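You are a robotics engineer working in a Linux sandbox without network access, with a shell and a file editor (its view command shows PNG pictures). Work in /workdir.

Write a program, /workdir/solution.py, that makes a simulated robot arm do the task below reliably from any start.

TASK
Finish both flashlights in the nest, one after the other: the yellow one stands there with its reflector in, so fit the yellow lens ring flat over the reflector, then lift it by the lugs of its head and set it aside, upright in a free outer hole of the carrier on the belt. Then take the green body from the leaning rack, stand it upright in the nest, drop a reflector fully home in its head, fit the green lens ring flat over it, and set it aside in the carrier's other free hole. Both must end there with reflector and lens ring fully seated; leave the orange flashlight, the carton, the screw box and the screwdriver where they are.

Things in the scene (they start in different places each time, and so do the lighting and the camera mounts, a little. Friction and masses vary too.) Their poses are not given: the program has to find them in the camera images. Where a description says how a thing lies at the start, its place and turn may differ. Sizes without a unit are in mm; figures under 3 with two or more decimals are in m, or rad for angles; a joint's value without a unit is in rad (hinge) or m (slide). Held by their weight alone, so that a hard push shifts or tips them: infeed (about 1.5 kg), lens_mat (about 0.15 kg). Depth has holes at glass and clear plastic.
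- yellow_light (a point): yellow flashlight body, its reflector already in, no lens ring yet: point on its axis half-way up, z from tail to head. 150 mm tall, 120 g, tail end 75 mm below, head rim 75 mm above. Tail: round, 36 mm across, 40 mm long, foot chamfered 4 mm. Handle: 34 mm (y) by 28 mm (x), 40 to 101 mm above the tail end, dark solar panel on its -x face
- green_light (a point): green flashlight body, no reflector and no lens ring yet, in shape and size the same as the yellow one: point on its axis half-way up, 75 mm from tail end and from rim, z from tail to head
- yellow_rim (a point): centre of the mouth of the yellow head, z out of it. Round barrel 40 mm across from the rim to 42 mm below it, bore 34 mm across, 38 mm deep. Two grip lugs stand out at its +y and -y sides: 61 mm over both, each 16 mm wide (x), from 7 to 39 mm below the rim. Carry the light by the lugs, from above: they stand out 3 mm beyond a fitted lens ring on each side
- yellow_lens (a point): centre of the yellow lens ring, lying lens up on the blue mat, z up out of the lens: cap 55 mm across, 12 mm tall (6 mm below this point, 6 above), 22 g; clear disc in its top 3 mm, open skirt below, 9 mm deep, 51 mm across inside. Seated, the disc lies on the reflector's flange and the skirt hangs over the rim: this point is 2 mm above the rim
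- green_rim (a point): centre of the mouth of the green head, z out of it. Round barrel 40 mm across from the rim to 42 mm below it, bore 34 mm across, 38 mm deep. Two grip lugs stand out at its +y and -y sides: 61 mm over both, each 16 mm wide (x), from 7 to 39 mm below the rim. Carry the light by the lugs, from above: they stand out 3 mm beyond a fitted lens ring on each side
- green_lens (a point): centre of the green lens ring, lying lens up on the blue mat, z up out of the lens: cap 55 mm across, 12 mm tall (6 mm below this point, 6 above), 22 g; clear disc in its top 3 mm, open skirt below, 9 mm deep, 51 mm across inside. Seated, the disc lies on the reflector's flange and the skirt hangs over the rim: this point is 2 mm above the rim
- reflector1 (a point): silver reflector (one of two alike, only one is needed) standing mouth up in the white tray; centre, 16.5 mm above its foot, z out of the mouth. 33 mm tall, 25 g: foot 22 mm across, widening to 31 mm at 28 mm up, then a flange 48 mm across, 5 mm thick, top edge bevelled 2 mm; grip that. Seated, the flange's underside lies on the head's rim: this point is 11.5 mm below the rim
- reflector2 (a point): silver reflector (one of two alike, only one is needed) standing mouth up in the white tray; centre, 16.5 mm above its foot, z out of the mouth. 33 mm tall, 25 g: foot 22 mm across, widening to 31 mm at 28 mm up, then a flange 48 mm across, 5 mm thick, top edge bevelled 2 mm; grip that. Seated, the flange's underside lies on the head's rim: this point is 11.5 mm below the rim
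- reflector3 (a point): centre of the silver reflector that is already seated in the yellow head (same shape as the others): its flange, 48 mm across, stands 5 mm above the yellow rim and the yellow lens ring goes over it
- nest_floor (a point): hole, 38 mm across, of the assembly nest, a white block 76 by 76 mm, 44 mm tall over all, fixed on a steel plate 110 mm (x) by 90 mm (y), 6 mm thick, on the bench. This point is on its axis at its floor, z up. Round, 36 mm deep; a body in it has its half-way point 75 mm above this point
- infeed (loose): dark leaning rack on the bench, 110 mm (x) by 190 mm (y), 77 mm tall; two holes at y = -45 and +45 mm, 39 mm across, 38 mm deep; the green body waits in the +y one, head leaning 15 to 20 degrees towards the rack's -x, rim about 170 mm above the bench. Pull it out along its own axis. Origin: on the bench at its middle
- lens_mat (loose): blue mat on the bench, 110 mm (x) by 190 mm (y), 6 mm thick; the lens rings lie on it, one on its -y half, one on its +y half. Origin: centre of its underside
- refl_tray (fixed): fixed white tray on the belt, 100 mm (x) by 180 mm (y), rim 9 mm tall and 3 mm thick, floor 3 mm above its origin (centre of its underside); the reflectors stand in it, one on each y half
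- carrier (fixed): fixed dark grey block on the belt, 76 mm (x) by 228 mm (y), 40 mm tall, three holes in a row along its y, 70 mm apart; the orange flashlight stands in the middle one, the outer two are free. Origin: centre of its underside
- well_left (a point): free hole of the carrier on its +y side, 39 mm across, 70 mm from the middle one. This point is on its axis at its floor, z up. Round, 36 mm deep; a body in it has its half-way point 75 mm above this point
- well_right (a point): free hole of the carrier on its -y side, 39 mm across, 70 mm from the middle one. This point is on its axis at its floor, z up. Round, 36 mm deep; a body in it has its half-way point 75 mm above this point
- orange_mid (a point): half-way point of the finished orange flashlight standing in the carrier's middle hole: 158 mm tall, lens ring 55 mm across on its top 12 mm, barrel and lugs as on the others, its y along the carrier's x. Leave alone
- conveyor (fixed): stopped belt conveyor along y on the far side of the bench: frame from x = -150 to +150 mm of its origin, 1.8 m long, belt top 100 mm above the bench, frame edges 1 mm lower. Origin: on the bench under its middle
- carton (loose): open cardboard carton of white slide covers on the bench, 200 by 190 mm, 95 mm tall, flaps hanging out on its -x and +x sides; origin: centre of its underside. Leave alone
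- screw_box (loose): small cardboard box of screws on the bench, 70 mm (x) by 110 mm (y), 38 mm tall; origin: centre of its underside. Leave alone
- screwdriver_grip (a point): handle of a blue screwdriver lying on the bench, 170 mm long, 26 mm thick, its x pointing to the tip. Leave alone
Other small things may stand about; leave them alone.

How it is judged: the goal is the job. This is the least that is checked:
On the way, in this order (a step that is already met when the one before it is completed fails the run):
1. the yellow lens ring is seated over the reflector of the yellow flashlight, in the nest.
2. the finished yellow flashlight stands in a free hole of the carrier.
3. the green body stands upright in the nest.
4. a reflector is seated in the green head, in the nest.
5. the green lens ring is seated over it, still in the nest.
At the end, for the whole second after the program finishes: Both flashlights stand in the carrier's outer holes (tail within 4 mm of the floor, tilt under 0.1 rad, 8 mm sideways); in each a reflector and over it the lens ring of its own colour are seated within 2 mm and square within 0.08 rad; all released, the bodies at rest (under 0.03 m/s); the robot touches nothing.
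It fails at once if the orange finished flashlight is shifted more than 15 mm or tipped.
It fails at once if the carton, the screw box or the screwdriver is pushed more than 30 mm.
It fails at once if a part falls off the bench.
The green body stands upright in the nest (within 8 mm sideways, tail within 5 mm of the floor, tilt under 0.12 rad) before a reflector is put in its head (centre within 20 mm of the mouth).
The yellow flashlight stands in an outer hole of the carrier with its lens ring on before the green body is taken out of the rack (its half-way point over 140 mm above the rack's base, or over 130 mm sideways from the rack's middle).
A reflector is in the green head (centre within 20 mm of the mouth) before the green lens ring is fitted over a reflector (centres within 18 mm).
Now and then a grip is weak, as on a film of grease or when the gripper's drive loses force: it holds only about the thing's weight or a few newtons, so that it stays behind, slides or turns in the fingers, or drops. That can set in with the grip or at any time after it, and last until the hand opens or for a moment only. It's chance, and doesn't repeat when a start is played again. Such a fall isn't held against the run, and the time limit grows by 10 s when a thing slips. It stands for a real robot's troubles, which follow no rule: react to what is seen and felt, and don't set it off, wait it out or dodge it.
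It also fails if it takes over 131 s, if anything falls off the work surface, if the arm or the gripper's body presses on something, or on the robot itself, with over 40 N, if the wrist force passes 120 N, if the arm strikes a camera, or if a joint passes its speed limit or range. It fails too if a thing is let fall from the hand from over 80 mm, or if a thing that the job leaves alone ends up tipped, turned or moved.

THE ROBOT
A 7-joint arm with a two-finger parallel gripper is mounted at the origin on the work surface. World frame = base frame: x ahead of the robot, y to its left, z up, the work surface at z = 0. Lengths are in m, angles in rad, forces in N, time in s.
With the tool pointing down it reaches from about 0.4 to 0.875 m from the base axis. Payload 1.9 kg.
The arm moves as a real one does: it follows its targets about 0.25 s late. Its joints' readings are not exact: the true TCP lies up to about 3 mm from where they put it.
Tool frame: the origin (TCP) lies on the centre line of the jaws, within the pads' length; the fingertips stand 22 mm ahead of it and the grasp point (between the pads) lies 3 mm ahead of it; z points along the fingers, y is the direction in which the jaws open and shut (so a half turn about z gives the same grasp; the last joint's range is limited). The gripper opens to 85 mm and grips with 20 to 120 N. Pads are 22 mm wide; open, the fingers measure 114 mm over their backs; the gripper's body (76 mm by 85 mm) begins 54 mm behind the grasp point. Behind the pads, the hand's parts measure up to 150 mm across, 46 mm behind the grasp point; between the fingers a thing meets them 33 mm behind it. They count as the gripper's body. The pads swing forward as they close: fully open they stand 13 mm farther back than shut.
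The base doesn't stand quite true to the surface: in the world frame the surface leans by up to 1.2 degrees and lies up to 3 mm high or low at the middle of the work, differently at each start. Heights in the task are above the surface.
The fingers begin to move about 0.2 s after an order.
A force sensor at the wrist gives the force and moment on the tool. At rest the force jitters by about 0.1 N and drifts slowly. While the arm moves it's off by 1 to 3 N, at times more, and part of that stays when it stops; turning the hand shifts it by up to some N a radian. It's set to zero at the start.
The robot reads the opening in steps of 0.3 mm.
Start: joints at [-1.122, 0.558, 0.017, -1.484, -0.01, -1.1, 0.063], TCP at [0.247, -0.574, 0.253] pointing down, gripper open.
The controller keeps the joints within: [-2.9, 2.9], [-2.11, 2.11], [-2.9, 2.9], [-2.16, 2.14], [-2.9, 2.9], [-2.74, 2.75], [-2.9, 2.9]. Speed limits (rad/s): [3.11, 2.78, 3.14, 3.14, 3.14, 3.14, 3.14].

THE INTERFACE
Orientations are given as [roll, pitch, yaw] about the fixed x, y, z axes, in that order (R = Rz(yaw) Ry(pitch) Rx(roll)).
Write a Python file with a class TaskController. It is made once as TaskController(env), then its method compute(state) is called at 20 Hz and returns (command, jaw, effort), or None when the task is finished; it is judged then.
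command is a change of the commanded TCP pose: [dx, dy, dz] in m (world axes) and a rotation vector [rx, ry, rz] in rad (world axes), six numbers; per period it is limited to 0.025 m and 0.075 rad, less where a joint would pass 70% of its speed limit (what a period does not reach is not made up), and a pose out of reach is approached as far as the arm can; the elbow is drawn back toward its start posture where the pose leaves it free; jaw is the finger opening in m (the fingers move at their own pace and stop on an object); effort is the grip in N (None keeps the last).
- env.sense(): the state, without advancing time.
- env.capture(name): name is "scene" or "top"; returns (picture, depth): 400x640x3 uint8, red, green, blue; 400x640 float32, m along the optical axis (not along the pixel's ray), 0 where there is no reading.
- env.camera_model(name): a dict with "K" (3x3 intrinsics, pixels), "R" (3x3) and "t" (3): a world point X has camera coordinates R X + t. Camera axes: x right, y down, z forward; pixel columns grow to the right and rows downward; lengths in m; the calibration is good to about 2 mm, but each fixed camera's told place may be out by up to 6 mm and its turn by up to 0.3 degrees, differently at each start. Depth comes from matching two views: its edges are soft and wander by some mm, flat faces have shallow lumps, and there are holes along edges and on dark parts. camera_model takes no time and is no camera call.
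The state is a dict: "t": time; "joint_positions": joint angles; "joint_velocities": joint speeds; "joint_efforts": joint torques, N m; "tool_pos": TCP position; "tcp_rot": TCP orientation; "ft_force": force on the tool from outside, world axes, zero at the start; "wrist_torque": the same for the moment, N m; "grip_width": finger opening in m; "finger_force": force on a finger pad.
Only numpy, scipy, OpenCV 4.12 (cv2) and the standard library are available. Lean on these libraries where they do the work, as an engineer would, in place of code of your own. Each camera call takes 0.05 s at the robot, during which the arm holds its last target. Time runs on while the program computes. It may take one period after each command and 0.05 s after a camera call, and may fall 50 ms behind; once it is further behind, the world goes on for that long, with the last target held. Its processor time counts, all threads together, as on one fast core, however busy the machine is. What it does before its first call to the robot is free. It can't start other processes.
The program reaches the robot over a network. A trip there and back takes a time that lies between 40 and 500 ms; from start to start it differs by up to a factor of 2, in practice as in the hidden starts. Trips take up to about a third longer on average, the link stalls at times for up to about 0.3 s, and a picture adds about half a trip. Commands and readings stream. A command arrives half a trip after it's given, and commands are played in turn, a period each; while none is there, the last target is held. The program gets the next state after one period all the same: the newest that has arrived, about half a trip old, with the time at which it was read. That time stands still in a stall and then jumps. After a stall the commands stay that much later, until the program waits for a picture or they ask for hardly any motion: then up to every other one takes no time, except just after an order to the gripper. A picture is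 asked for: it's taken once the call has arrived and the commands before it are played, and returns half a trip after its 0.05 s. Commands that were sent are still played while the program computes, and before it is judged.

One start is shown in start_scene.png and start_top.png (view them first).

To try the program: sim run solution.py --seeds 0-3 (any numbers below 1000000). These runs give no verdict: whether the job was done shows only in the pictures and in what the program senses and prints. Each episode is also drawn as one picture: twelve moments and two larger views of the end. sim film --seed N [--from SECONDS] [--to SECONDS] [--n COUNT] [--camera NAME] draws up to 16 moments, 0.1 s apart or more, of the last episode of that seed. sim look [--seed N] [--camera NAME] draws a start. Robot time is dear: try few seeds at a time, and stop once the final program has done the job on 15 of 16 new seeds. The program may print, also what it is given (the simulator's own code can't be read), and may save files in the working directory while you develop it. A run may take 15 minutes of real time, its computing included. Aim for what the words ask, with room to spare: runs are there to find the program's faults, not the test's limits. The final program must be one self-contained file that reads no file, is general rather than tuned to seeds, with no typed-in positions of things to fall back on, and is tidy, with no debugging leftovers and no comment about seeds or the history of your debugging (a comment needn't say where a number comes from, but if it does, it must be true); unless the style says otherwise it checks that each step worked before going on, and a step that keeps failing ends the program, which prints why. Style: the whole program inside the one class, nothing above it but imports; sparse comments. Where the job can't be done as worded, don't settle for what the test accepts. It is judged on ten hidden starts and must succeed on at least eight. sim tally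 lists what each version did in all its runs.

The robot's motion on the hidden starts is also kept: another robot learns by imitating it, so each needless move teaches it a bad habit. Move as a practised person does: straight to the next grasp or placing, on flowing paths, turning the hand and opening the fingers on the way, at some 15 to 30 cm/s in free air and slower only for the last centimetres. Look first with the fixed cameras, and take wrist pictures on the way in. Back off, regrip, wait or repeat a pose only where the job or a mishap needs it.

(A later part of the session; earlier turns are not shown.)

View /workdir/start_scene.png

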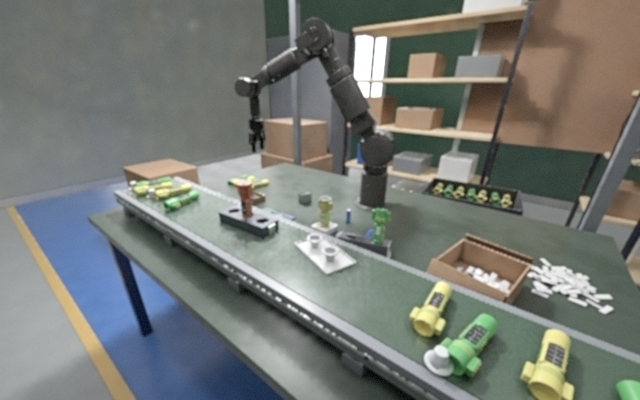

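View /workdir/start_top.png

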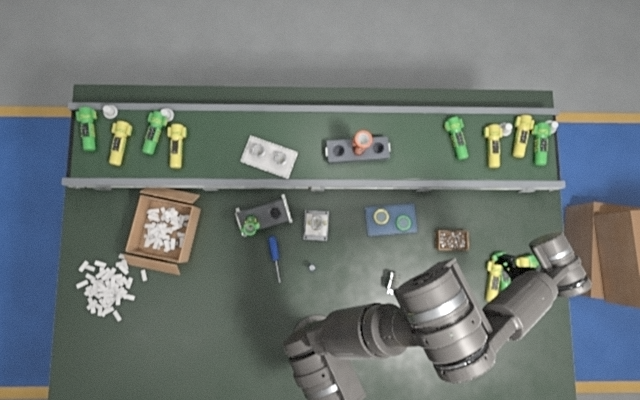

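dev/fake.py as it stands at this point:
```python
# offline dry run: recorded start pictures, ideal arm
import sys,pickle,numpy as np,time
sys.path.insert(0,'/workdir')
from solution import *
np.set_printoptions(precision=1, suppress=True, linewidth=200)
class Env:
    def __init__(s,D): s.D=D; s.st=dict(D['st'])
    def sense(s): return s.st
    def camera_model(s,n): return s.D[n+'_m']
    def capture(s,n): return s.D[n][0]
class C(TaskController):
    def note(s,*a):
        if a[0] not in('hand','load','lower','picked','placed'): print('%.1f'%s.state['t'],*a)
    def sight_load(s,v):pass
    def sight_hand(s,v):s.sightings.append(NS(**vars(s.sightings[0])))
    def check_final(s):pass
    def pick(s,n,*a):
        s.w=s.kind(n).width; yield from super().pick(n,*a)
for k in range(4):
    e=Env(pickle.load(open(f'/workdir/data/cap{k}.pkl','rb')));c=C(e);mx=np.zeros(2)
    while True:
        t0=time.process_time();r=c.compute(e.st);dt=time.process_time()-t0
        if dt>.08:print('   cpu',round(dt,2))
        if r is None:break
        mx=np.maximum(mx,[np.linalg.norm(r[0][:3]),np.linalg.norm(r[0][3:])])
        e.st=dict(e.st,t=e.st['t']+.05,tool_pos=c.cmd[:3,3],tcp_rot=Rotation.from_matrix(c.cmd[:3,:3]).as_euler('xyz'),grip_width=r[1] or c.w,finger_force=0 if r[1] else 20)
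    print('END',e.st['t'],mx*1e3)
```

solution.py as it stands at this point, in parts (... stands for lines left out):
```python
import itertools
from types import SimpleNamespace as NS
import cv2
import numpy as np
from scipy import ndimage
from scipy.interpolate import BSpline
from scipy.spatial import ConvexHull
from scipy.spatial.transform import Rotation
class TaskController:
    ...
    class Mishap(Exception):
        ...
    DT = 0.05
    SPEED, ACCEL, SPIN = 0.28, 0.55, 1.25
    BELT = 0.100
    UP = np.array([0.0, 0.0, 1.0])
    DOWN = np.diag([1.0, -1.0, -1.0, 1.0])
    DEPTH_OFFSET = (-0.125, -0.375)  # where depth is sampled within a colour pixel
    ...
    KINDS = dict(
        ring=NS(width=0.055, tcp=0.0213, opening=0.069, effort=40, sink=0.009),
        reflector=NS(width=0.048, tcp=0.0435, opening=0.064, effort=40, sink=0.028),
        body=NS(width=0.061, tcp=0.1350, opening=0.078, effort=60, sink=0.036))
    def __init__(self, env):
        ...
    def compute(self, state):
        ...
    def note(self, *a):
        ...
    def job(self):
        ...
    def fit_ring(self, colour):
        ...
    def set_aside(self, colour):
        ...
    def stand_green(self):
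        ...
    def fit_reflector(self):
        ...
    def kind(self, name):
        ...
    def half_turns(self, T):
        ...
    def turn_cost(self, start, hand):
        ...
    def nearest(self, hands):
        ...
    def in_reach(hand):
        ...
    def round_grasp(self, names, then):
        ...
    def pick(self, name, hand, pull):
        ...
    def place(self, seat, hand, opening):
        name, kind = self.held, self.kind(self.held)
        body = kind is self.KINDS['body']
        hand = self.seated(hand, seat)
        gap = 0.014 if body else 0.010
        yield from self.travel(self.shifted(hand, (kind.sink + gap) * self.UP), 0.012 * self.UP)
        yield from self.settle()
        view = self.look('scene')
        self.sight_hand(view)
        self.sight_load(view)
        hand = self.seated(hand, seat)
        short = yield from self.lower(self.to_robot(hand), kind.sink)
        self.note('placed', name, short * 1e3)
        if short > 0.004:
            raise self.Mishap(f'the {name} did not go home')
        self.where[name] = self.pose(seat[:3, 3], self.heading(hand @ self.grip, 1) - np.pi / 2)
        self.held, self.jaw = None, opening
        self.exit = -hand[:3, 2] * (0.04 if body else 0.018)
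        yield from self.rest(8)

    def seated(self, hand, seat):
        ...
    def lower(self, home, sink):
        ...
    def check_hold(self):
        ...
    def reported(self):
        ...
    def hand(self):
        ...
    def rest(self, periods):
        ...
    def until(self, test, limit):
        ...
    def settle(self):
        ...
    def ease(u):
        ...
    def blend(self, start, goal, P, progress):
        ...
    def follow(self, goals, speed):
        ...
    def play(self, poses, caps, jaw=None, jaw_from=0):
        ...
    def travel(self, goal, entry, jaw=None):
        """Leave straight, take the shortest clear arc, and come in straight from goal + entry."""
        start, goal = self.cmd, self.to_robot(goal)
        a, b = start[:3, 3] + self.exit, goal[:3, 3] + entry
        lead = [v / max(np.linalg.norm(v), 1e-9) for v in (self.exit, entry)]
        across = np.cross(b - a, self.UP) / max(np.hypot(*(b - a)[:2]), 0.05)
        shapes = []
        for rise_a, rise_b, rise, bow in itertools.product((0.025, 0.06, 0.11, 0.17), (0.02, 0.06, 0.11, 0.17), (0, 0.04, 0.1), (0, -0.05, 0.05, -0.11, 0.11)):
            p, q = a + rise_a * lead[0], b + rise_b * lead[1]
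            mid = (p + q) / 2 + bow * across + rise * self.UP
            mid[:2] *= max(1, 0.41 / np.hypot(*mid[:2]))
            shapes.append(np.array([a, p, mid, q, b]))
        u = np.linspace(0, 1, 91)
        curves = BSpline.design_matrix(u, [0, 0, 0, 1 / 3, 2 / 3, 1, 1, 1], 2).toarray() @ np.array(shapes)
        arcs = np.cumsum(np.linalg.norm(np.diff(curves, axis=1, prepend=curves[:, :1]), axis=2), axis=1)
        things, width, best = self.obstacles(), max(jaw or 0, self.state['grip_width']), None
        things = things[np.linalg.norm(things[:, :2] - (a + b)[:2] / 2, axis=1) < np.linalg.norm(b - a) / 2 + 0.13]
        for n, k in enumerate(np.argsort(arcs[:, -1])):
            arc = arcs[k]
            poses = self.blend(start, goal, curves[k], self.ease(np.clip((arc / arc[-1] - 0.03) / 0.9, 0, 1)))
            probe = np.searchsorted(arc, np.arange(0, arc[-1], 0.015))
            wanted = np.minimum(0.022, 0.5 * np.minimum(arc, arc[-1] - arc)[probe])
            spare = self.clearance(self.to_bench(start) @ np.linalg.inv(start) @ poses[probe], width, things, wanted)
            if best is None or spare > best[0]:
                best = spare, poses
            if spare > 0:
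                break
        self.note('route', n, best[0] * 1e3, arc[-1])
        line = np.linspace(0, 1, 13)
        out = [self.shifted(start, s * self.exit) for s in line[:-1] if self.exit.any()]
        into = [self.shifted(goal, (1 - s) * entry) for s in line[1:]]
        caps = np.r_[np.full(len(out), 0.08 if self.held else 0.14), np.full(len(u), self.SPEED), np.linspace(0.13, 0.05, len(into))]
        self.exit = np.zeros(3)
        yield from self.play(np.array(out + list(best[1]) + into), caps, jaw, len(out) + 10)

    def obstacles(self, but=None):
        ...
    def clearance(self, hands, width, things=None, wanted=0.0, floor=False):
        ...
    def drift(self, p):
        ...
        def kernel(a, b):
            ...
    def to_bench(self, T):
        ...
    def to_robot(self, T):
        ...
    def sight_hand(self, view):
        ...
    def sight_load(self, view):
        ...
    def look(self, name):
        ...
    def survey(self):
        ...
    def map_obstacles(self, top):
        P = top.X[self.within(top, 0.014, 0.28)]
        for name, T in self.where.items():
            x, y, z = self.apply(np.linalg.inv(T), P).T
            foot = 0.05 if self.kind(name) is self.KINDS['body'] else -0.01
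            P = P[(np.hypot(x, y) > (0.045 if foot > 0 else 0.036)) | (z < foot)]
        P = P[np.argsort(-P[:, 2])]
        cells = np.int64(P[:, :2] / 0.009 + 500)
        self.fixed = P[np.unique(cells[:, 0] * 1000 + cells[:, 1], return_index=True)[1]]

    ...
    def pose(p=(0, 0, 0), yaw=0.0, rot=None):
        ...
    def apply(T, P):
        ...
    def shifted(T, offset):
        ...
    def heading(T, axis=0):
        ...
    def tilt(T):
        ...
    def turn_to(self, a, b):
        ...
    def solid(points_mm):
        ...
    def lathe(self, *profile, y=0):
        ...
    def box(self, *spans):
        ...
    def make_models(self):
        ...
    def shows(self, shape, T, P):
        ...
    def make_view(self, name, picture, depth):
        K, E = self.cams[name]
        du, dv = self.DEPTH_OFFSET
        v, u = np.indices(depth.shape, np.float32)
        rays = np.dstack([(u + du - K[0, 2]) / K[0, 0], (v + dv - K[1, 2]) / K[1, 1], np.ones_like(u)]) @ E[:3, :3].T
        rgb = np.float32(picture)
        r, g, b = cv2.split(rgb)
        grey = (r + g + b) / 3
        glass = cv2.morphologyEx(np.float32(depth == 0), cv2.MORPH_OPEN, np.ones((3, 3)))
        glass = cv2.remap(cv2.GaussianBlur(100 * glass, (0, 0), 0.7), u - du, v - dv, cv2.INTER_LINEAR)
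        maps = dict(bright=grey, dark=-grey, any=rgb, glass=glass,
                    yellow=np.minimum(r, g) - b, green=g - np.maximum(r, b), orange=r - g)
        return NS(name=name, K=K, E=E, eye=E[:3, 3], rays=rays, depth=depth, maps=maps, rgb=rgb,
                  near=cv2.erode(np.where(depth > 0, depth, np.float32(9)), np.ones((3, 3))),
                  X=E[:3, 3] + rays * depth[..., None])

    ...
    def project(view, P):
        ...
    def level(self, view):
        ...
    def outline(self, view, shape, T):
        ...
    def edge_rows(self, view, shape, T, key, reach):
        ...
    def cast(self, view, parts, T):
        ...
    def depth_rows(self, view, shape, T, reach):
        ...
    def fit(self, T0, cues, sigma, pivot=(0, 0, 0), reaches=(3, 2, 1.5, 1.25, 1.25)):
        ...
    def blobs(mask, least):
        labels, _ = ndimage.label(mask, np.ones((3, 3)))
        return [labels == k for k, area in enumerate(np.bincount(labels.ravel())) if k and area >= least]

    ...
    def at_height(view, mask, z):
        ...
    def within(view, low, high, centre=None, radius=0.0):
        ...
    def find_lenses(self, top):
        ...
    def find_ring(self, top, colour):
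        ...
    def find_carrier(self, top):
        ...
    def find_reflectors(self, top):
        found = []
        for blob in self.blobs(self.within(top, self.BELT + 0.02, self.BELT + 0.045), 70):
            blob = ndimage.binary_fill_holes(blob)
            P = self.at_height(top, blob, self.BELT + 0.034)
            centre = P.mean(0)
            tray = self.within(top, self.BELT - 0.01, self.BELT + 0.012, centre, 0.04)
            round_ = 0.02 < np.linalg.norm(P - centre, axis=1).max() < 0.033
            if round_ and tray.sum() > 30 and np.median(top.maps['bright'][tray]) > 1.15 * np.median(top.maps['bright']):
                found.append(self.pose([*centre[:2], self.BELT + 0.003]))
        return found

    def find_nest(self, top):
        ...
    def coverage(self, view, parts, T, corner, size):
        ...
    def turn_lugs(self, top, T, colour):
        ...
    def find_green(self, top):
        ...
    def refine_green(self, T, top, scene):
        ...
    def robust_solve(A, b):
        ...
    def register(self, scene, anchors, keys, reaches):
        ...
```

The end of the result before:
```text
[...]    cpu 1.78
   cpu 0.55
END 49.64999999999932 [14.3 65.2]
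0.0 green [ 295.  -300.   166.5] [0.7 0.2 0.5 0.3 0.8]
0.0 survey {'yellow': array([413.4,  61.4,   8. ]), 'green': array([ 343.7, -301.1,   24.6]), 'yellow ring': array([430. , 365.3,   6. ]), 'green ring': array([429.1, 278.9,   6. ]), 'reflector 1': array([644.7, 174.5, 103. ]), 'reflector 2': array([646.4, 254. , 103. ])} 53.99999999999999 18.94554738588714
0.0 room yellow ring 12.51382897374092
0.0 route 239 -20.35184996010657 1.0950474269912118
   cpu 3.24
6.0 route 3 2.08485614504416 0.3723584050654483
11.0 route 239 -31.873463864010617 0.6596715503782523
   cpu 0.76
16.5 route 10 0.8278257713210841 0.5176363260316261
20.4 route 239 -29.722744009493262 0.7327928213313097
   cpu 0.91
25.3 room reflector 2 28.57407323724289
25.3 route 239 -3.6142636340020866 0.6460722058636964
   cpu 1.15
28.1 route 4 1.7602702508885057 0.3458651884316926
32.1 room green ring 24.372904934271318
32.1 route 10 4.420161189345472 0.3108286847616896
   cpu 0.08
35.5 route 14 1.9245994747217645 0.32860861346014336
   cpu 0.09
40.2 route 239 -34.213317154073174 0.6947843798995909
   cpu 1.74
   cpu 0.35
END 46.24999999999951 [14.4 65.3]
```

```bash
cd /workdir; python3 - <<'E'
s=open('solution.py').read()
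def rep(a,b):
    global s
    assert s.count(a)==1,(s.count(a),a); s=s.replace(a,b)
rep("""        self.where[name] = self.pose(seat[:3, 3], self.heading(hand @ self.grip, 1) - np.pi / 2)
""","""        if body:
            self.where[name] = self.pose(seat[:3, 3], self.heading(hand @ self.grip, 1) - np.pi / 2)
""")
rep("""        P = top.X[self.within(top, 0.014, 0.28)]
""","""        arm = cv2.dilate(np.uint8((top.X[..., 2] > 0.29) & (top.depth > 0)), np.ones((7, 7))) > 0
        P = top.X[self.within(top, 0.014, 0.28) & ~arm]
        P = P[(P[:, 2] < 0.18) | (np.linalg.norm(P[:, :2] - self.cmd[:2, 3], axis=1) > 0.1)]
""")
rep("""        self.fixed = P[np.unique(cells[:, 0] * 1000 + cells[:, 1], return_index=True)[1]]
""","""        first = np.unique(cells[:, 0] * 1000 + cells[:, 1], return_index=True)[1]
        P, (i, j) = P[first], cells[first].T
        heights = np.zeros((1000, 1000), np.float32)
        heights[i, j] = P[:, 2]
        edge = P[:, 2] - cv2.erode(heights, np.ones((5, 5)))[i, j] > 0.02
        self.fixed = P[edge | ((i % 2 == 0) & (j % 2 == 0))]
""")
rep("foot = 0.05 if","foot = 0.04 if")
rep("""        things = things[np.linalg.norm(things[:, :2] - (a + b)[:2] / 2, axis=1) < np.linalg.norm(b - a) / 2 + 0.13]
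""","""        things = things[np.linalg.norm(things[:, :2] - (a + b)[:2] / 2, axis=1) < np.linalg.norm(b - a) / 2 + 0.13]
        things = things[things[:, 2] > min(a[2], b[2]) - (self.kind(self.held).tcp if self.held else 0.022) - 0.03]
        frame = self.to_bench(start) @ np.linalg.inv(start)
        ends = [min(0, self.clearance([frame @ self.shifted(T, d)], width, things) - 0.003) for T, d in ((start, self.exit), (goal, entry))]
""")
rep("np.minimum(0.022, 0.5 * np.minimum(arc, arc[-1] - arc)[probe])","np.minimum(0.022, np.minimum(ends[0] + 0.4 * arc, ends[1] + 0.4 * (arc[-1] - arc))[probe])")
rep("self.clearance(self.to_bench(start) @ np.linalg.inv(start) @ poses[probe]","self.clearance(frame @ poses[probe]")
rep("(0.04 if body else 0.018)","(0.045 if body else 0.018)")
rep("""            if round_ and tray.sum() > 30 and np.median(top.maps['bright'][tray]) > 1.15 * np.median(top.maps['bright']):
""","""            white = top.maps['bright'][tray] > 1.2 * np.median(top.maps['bright'][self.within(top, 0.09, 0.11)])
            if round_ and tray.sum() > 60 and white.mean() > 0.5:
""")
rep("""        v, u = np.indices(depth.shape, np.float32)
        rays = np.dstack([(u + du - K[0, 2]) / K[0, 0], (v + dv - K[1, 2]) / K[1, 1], np.ones_like(u)]) @ E[:3, :3].T
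""","""        v, u = np.indices(depth.shape, np.float32)
        rays = cv2.transform(cv2.merge([u + du, v + dv]), E[:3, :3] @ np.linalg.inv(K))
""")
rep("X=E[:3, 3] + rays * depth[..., None])","X=np.float32(E[:3, 3]) + rays * depth[..., None])")
rep("""        labels, _ = ndimage.label(mask, np.ones((3, 3)))
        return [labels == k for k, area in enumerate(np.bincount(labels.ravel())) if k and area >= least]""","""        _, labels, stats, _ = cv2.connectedComponentsWithStats(np.uint8(mask))
        return [labels == k for k, area in enumerate(stats[:, cv2.CC_STAT_AREA]) if k and area >= least]""")
open('solution.py','w').write(s)
E
OMP_NUM_THREADS=1 python3 -m cProfile -s tottime dev/fake.py | grep -v survey | head -110
```

```text
         605835 function calls (587690 primitive calls) in 1.495 seconds

   Ordered by: internal time

   ncalls  tottime  percall  cumtime  percall filename:lineno(function)
      528    0.110    0.000    0.110    0.000 {built-in method marshal.loads}
    98/95    0.097    0.001    0.107    0.001 {built-in method _imp.create_dynamic}
        3    0.095    0.032    0.134    0.045 solution.py:516(make_view)
       40    0.032    0.001    0.032    0.001 {built-in method builtins.compile}
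     1047    0.031    0.000    0.031    0.000 {method 'read' of '_io.BufferedReader' objects}
    98/80    0.027    0.000    0.092    0.001 {built-in method _imp.exec_dynamic}
     1048    0.027    0.000    0.027    0.000 {built-in method _io.open_code}
        6    0.026    0.004    0.027    0.005 solution.py:660(within)
     2724    0.026    0.000    0.026    0.000 {built-in method posix.stat}
  749/710    0.023    0.000    0.078    0.000 {built-in method builtins.__build_class__}
  695/111    0.023    0.000    0.075    0.001 _parser.py:511(_parse)
      241    0.022    0.000    0.022    0.000 {built-in method builtins.eval}
        1    0.018    0.018    0.044    0.044 solution.py:668(find_lenses)
 1284/111    0.018    0.000    0.043    0.000 _compiler.py:37(_compile)
     1071    0.018    0.000    0.082    0.000 <frozen importlib._bootstrap_external>:1621(find_spec)
    37542    0.015    0.000    0.015    0.000 {built-in method builtins.isinstance}
   1605/7    0.014    0.000    1.225    0.175 <frozen importlib._bootstrap>:480(_call_with_frames_removed)
      359    0.014    0.000    0.015    0.000 _parser.py:85(opengroup)
67321/66007    0.014    0.000    0.015    0.000 {built-in method builtins.len}
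     5670    0.011    0.000    0.020    0.000 <frozen importlib._bootstrap_external>:131(_path_join)
    29206    0.011    0.000    0.011    0.000 {method 'append' of 'list' objects}
       72    0.011    0.000    0.011    0.000 {built-in method posix.listdir}
        2    0.011    0.005    0.013    0.006 _codata.py:2019(parse_constants_2018toXXXX)
      529    0.011    0.000    0.254    0.000 <frozen importlib._bootstrap_external>:1090(get_code)
        3    0.011    0.004    0.011    0.004 {transform}
     1062    0.010    0.000    0.034    0.000 <frozen importlib._bootstrap>:304(acquire)
    550/1    0.010    0.000    1.498    1.498 {built-in method builtins.exec}
        3    0.010    0.003    0.010    0.003 {split}
      672    0.010    0.000    0.113    0.000 <frozen importlib._bootstrap>:1240(_find_spec)
       11    0.009    0.001    0.009    0.001 solution.py:655(at_height)
    15433    0.009    0.000    0.010    0.000 {built-in method builtins.getattr}
      134    0.009    0.000    0.017    0.000 inspect.py:900(cleandoc)
    678/3    0.009    0.000    1.230    0.410 <frozen importlib._bootstrap>:1349(_find_and_load)
       73    0.009    0.000    3.202    0.044 __init__.py:1(<module>)
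      528    0.008    0.000    0.120    0.000 <frozen importlib._bootstrap_external>:779(_compile_bytecode)
     2182    0.008    0.000    0.021    0.000 _docscrape.py:67(read_to_condition)
     1656    0.008    0.000    0.018    0.000 _docscrape.py:168(_is_at_section)
     1825    0.008    0.000    0.008    0.000 {method 'sub' of 're.Pattern' objects}
    11078    0.008    0.000    0.009    0.000 {method 'join' of 'str' objects}
     9941    0.008    0.000    0.012    0.000 _parser.py:167(__getitem__)
        1    0.008    0.008    0.008    0.008 {built-in method _pickle.load}
       38    0.007    0.000    0.016    0.000 __init__.py:358(namedtuple)
      274    0.007    0.000    0.007    0.000 {method 'reduce' of 'numpy.ufunc' objects}
      455    0.007    0.000    0.010    0.000 _compiler.py:241(_optimize_charset)
2694/2631    0.007    0.000    0.011    0.000 {built-in method __new__ of type object at 0x7f9bd5fd9c40}
 4397/113    0.007    0.000    0.016    0.000 copy.py:119(deepcopy)
     1049    0.007    0.000    0.007    0.000 {method '__exit__' of '_io._IOBase' objects}
     1108    0.007    0.000    0.007    0.000 {method 'findall' of 're.Pattern' objects}
     1062    0.007    0.000    0.010    0.000 <frozen importlib._bootstrap>:426(_get_module_lock)
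     1058    0.006    0.000    0.021    0.000 <frozen importlib._bootstrap_external>:509(cache_from_source)
       18    0.006    0.000    0.011    0.001 solution.py:479(solid)
    676/3    0.006    0.000    1.230    0.410 <frozen importlib._bootstrap>:1304(_find_and_load_unlocked)
     1062    0.006    0.000    0.014    0.000 <frozen importlib._bootstrap>:124(setdefault)
    16004    0.006    0.000    0.006    0.000 {method 'rstrip' of 'str' objects}
7078/5064    0.006    0.000    0.714    0.000 {built-in method builtins.hasattr}
    23967    0.006    0.000    0.006    0.000 {method 'strip' of 'str' objects}
     1062    0.006    0.000    0.008    0.000 <frozen importlib._bootstrap>:372(release)
       18    0.006    0.000    0.006    0.000 {remap}
      245    0.006    0.000    0.014    0.000 typing.py:260(_collect_type_parameters)
    649/3    0.005    0.000    1.228    0.409 <frozen importlib._bootstrap>:911(_load_unlocked)
    20041    0.005    0.000    0.005    0.000 {method 'startswith' of 'str' objects}
      518    0.005    0.000    0.005    0.000 {built-in method _imp.source_hash}
        3    0.005    0.002    0.005    0.002 {connectedComponentsWithStats}
     1174    0.005    0.000    0.140    0.000 __init__.py:330(_compile)
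      649    0.005    0.000    0.025    0.000 <frozen importlib._bootstrap>:733(_init_module_attrs)
     1048    0.005    0.000    0.070    0.000 <frozen importlib._bootstrap_external>:1211(get_data)
    13482    0.005    0.000    0.005    0.000 {method 'get' of 'dict' objects}
       16    0.005    0.000    0.005    0.000 _linalg.py:2442(lstsq)
      560    0.005    0.000    0.010    0.000 functools.py:36(update_wrapper)
 1536/470    0.005    0.000    0.006    0.000 _parser.py:177(getwidth)
     1062    0.004    0.000    0.006    0.000 <frozen importlib._bootstrap>:74(__new__)
      627    0.004    0.000    0.007    0.000 <frozen importlib._bootstrap_external>:830(spec_from_file_location)
     5218    0.004    0.000    0.005    0.000 {built-in method builtins.setattr}
     1108    0.004    0.000    0.023    0.000 textwrap.py:419(dedent)
      667    0.004    0.000    0.094    0.000 <frozen importlib._bootstrap_external>:1519(_get_spec)
     1058    0.004    0.000    0.009    0.000 <frozen importlib._bootstrap_external>:137(_path_split)
        2    0.004    0.002    0.010    0.005 solution.py:775(robust_solve)
        1    0.004    0.004    0.029    0.029 solution.py:714(find_nest)
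     7471    0.004    0.000    0.004    0.000 _parser.py:239(__next)
    529/3    0.004    0.000    1.228    0.409 <frozen importlib._bootstrap_external>:1017(exec_module)
    12968    0.004    0.000    0.006    0.000 _docscrape.py:64(eof)
     5219    0.004    0.000    0.006    0.000 _parser.py:260(get)
  534/111    0.004    0.000    0.077    0.001 _parser.py:451(_parse_sub)
    12021    0.004    0.000    0.004    0.000 _docscrape.py:43(__getitem__)
     2673    0.004    0.000    0.004    0.000 {method 'split' of 'str' objects}
      243    0.004    0.000    0.028    0.000 _docscrape.py:224(_parse_param_list)
      578    0.003    0.000    0.004    0.000 _inspect.py:66(getargs)
     3200    0.003    0.000    0.006    0.000 _docscrape.py:57(seek_next_non_empty_line)
    13316    0.003    0.000    0.003    0.000 {method 'lstrip' of 'str' objects}
      123    0.003    0.000    0.010    0.000 inspect.py:2401(_signature_from_function)
        2    0.003    0.002    0.016    0.008 solution.py:537(level)
     1644    0.003    0.000    0.006    0.000 typing.py:1386(__setattr__)
        3    0.003    0.001    0.003    0.001 {erode}
        4    0.003    0.001    0.005    0.001 _codata.py:1993(parse_constants_2002to2014)
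   558/54    0.003    0.000    1.060    0.020 <frozen importlib._bootstrap>:1398(_handle_fromlist)
     8141    0.003    0.000    0.005    0.000 _docscrape.py:80(is_empty)
      238    0.003    0.000    0.023    0.000 typing.py:1445(__init__)
     4499    0.003    0.000    0.003    0.000 {method 'rpartition' of 'str' objects}
     1062    0.003    0.000    0.018    0.000 <frozen importlib._bootstrap>:162(__enter__)
      112    0.003    0.000    0.082    0.001 _docscrape.py:388(_parse)
  649/640    0.003    0.000    0.147    0.000 <frozen importlib._bootstrap>:806(module_from_spec)
    11869    0.003    0.000    0.003    0.000 {built-in method builtins.min}
      432    0.003    0.000    0.007    0.000 typing.py:173(_type_check)
        3    0.003    0.001    0.003    0.001 {GaussianBlur}
      309    0.003    0.000    0.020    0.000 overrides.py:144(decorator)
```

```bash
cd /workdir; sed -i 's/P\[:, :2\] - self.cmd\[:2, 3\]/P[:, :2] - self.cmd[:2, 3]/' solution.py; OMP_NUM_THREADS=1 python3 dev/fake.py 2>&1| tail -20; python3 -c "
import cv2,numpy as np
print(cv2.transform(np.ones((2,2,2),np.float32),np.arange(9.).reshape(3,3))[0,0])"
```

```text
Traceback (most recent call last):
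  File "/workdir/dev/fake.py", line 22, in <module>
    t0=time.process_time();r=c.compute(e.st);dt=time.process_time()-t0
                             ~~~~~~~~~^^^^^^
  File "/workdir/solution.py", line 43, in compute
    target = next(self.steps, None)
  File "/workdir/solution.py", line 58, in job
    self.survey()
    ~~~~~~~~~~~^^
  File "/workdir/solution.py", line 405, in survey
    carrier, self.nest, green = self.find_carrier(top), self.find_nest(top), self.find_green(top)
                                                        ~~~~~~~~~~~~~~^^^^^
  File "/workdir/solution.py", line 726, in find_nest
    angle = np.radians(cv2.minAreaRect(np.float32(top.X[block][:, :2]))[2])
                       ~~~~~~~~~~~~~~~^^^^^^^^^^^^^^^^^^^^^^^^^^^^^^^^^
cv2.error: OpenCV(4.12.0) /io/opencv/modules/imgproc/src/convhull.cpp:143: error: (-215:Assertion failed) total >= 0 && (depth == CV_32F || depth == CV_32S) in function 'convexHull'

[ 3. 12. 21.]
```

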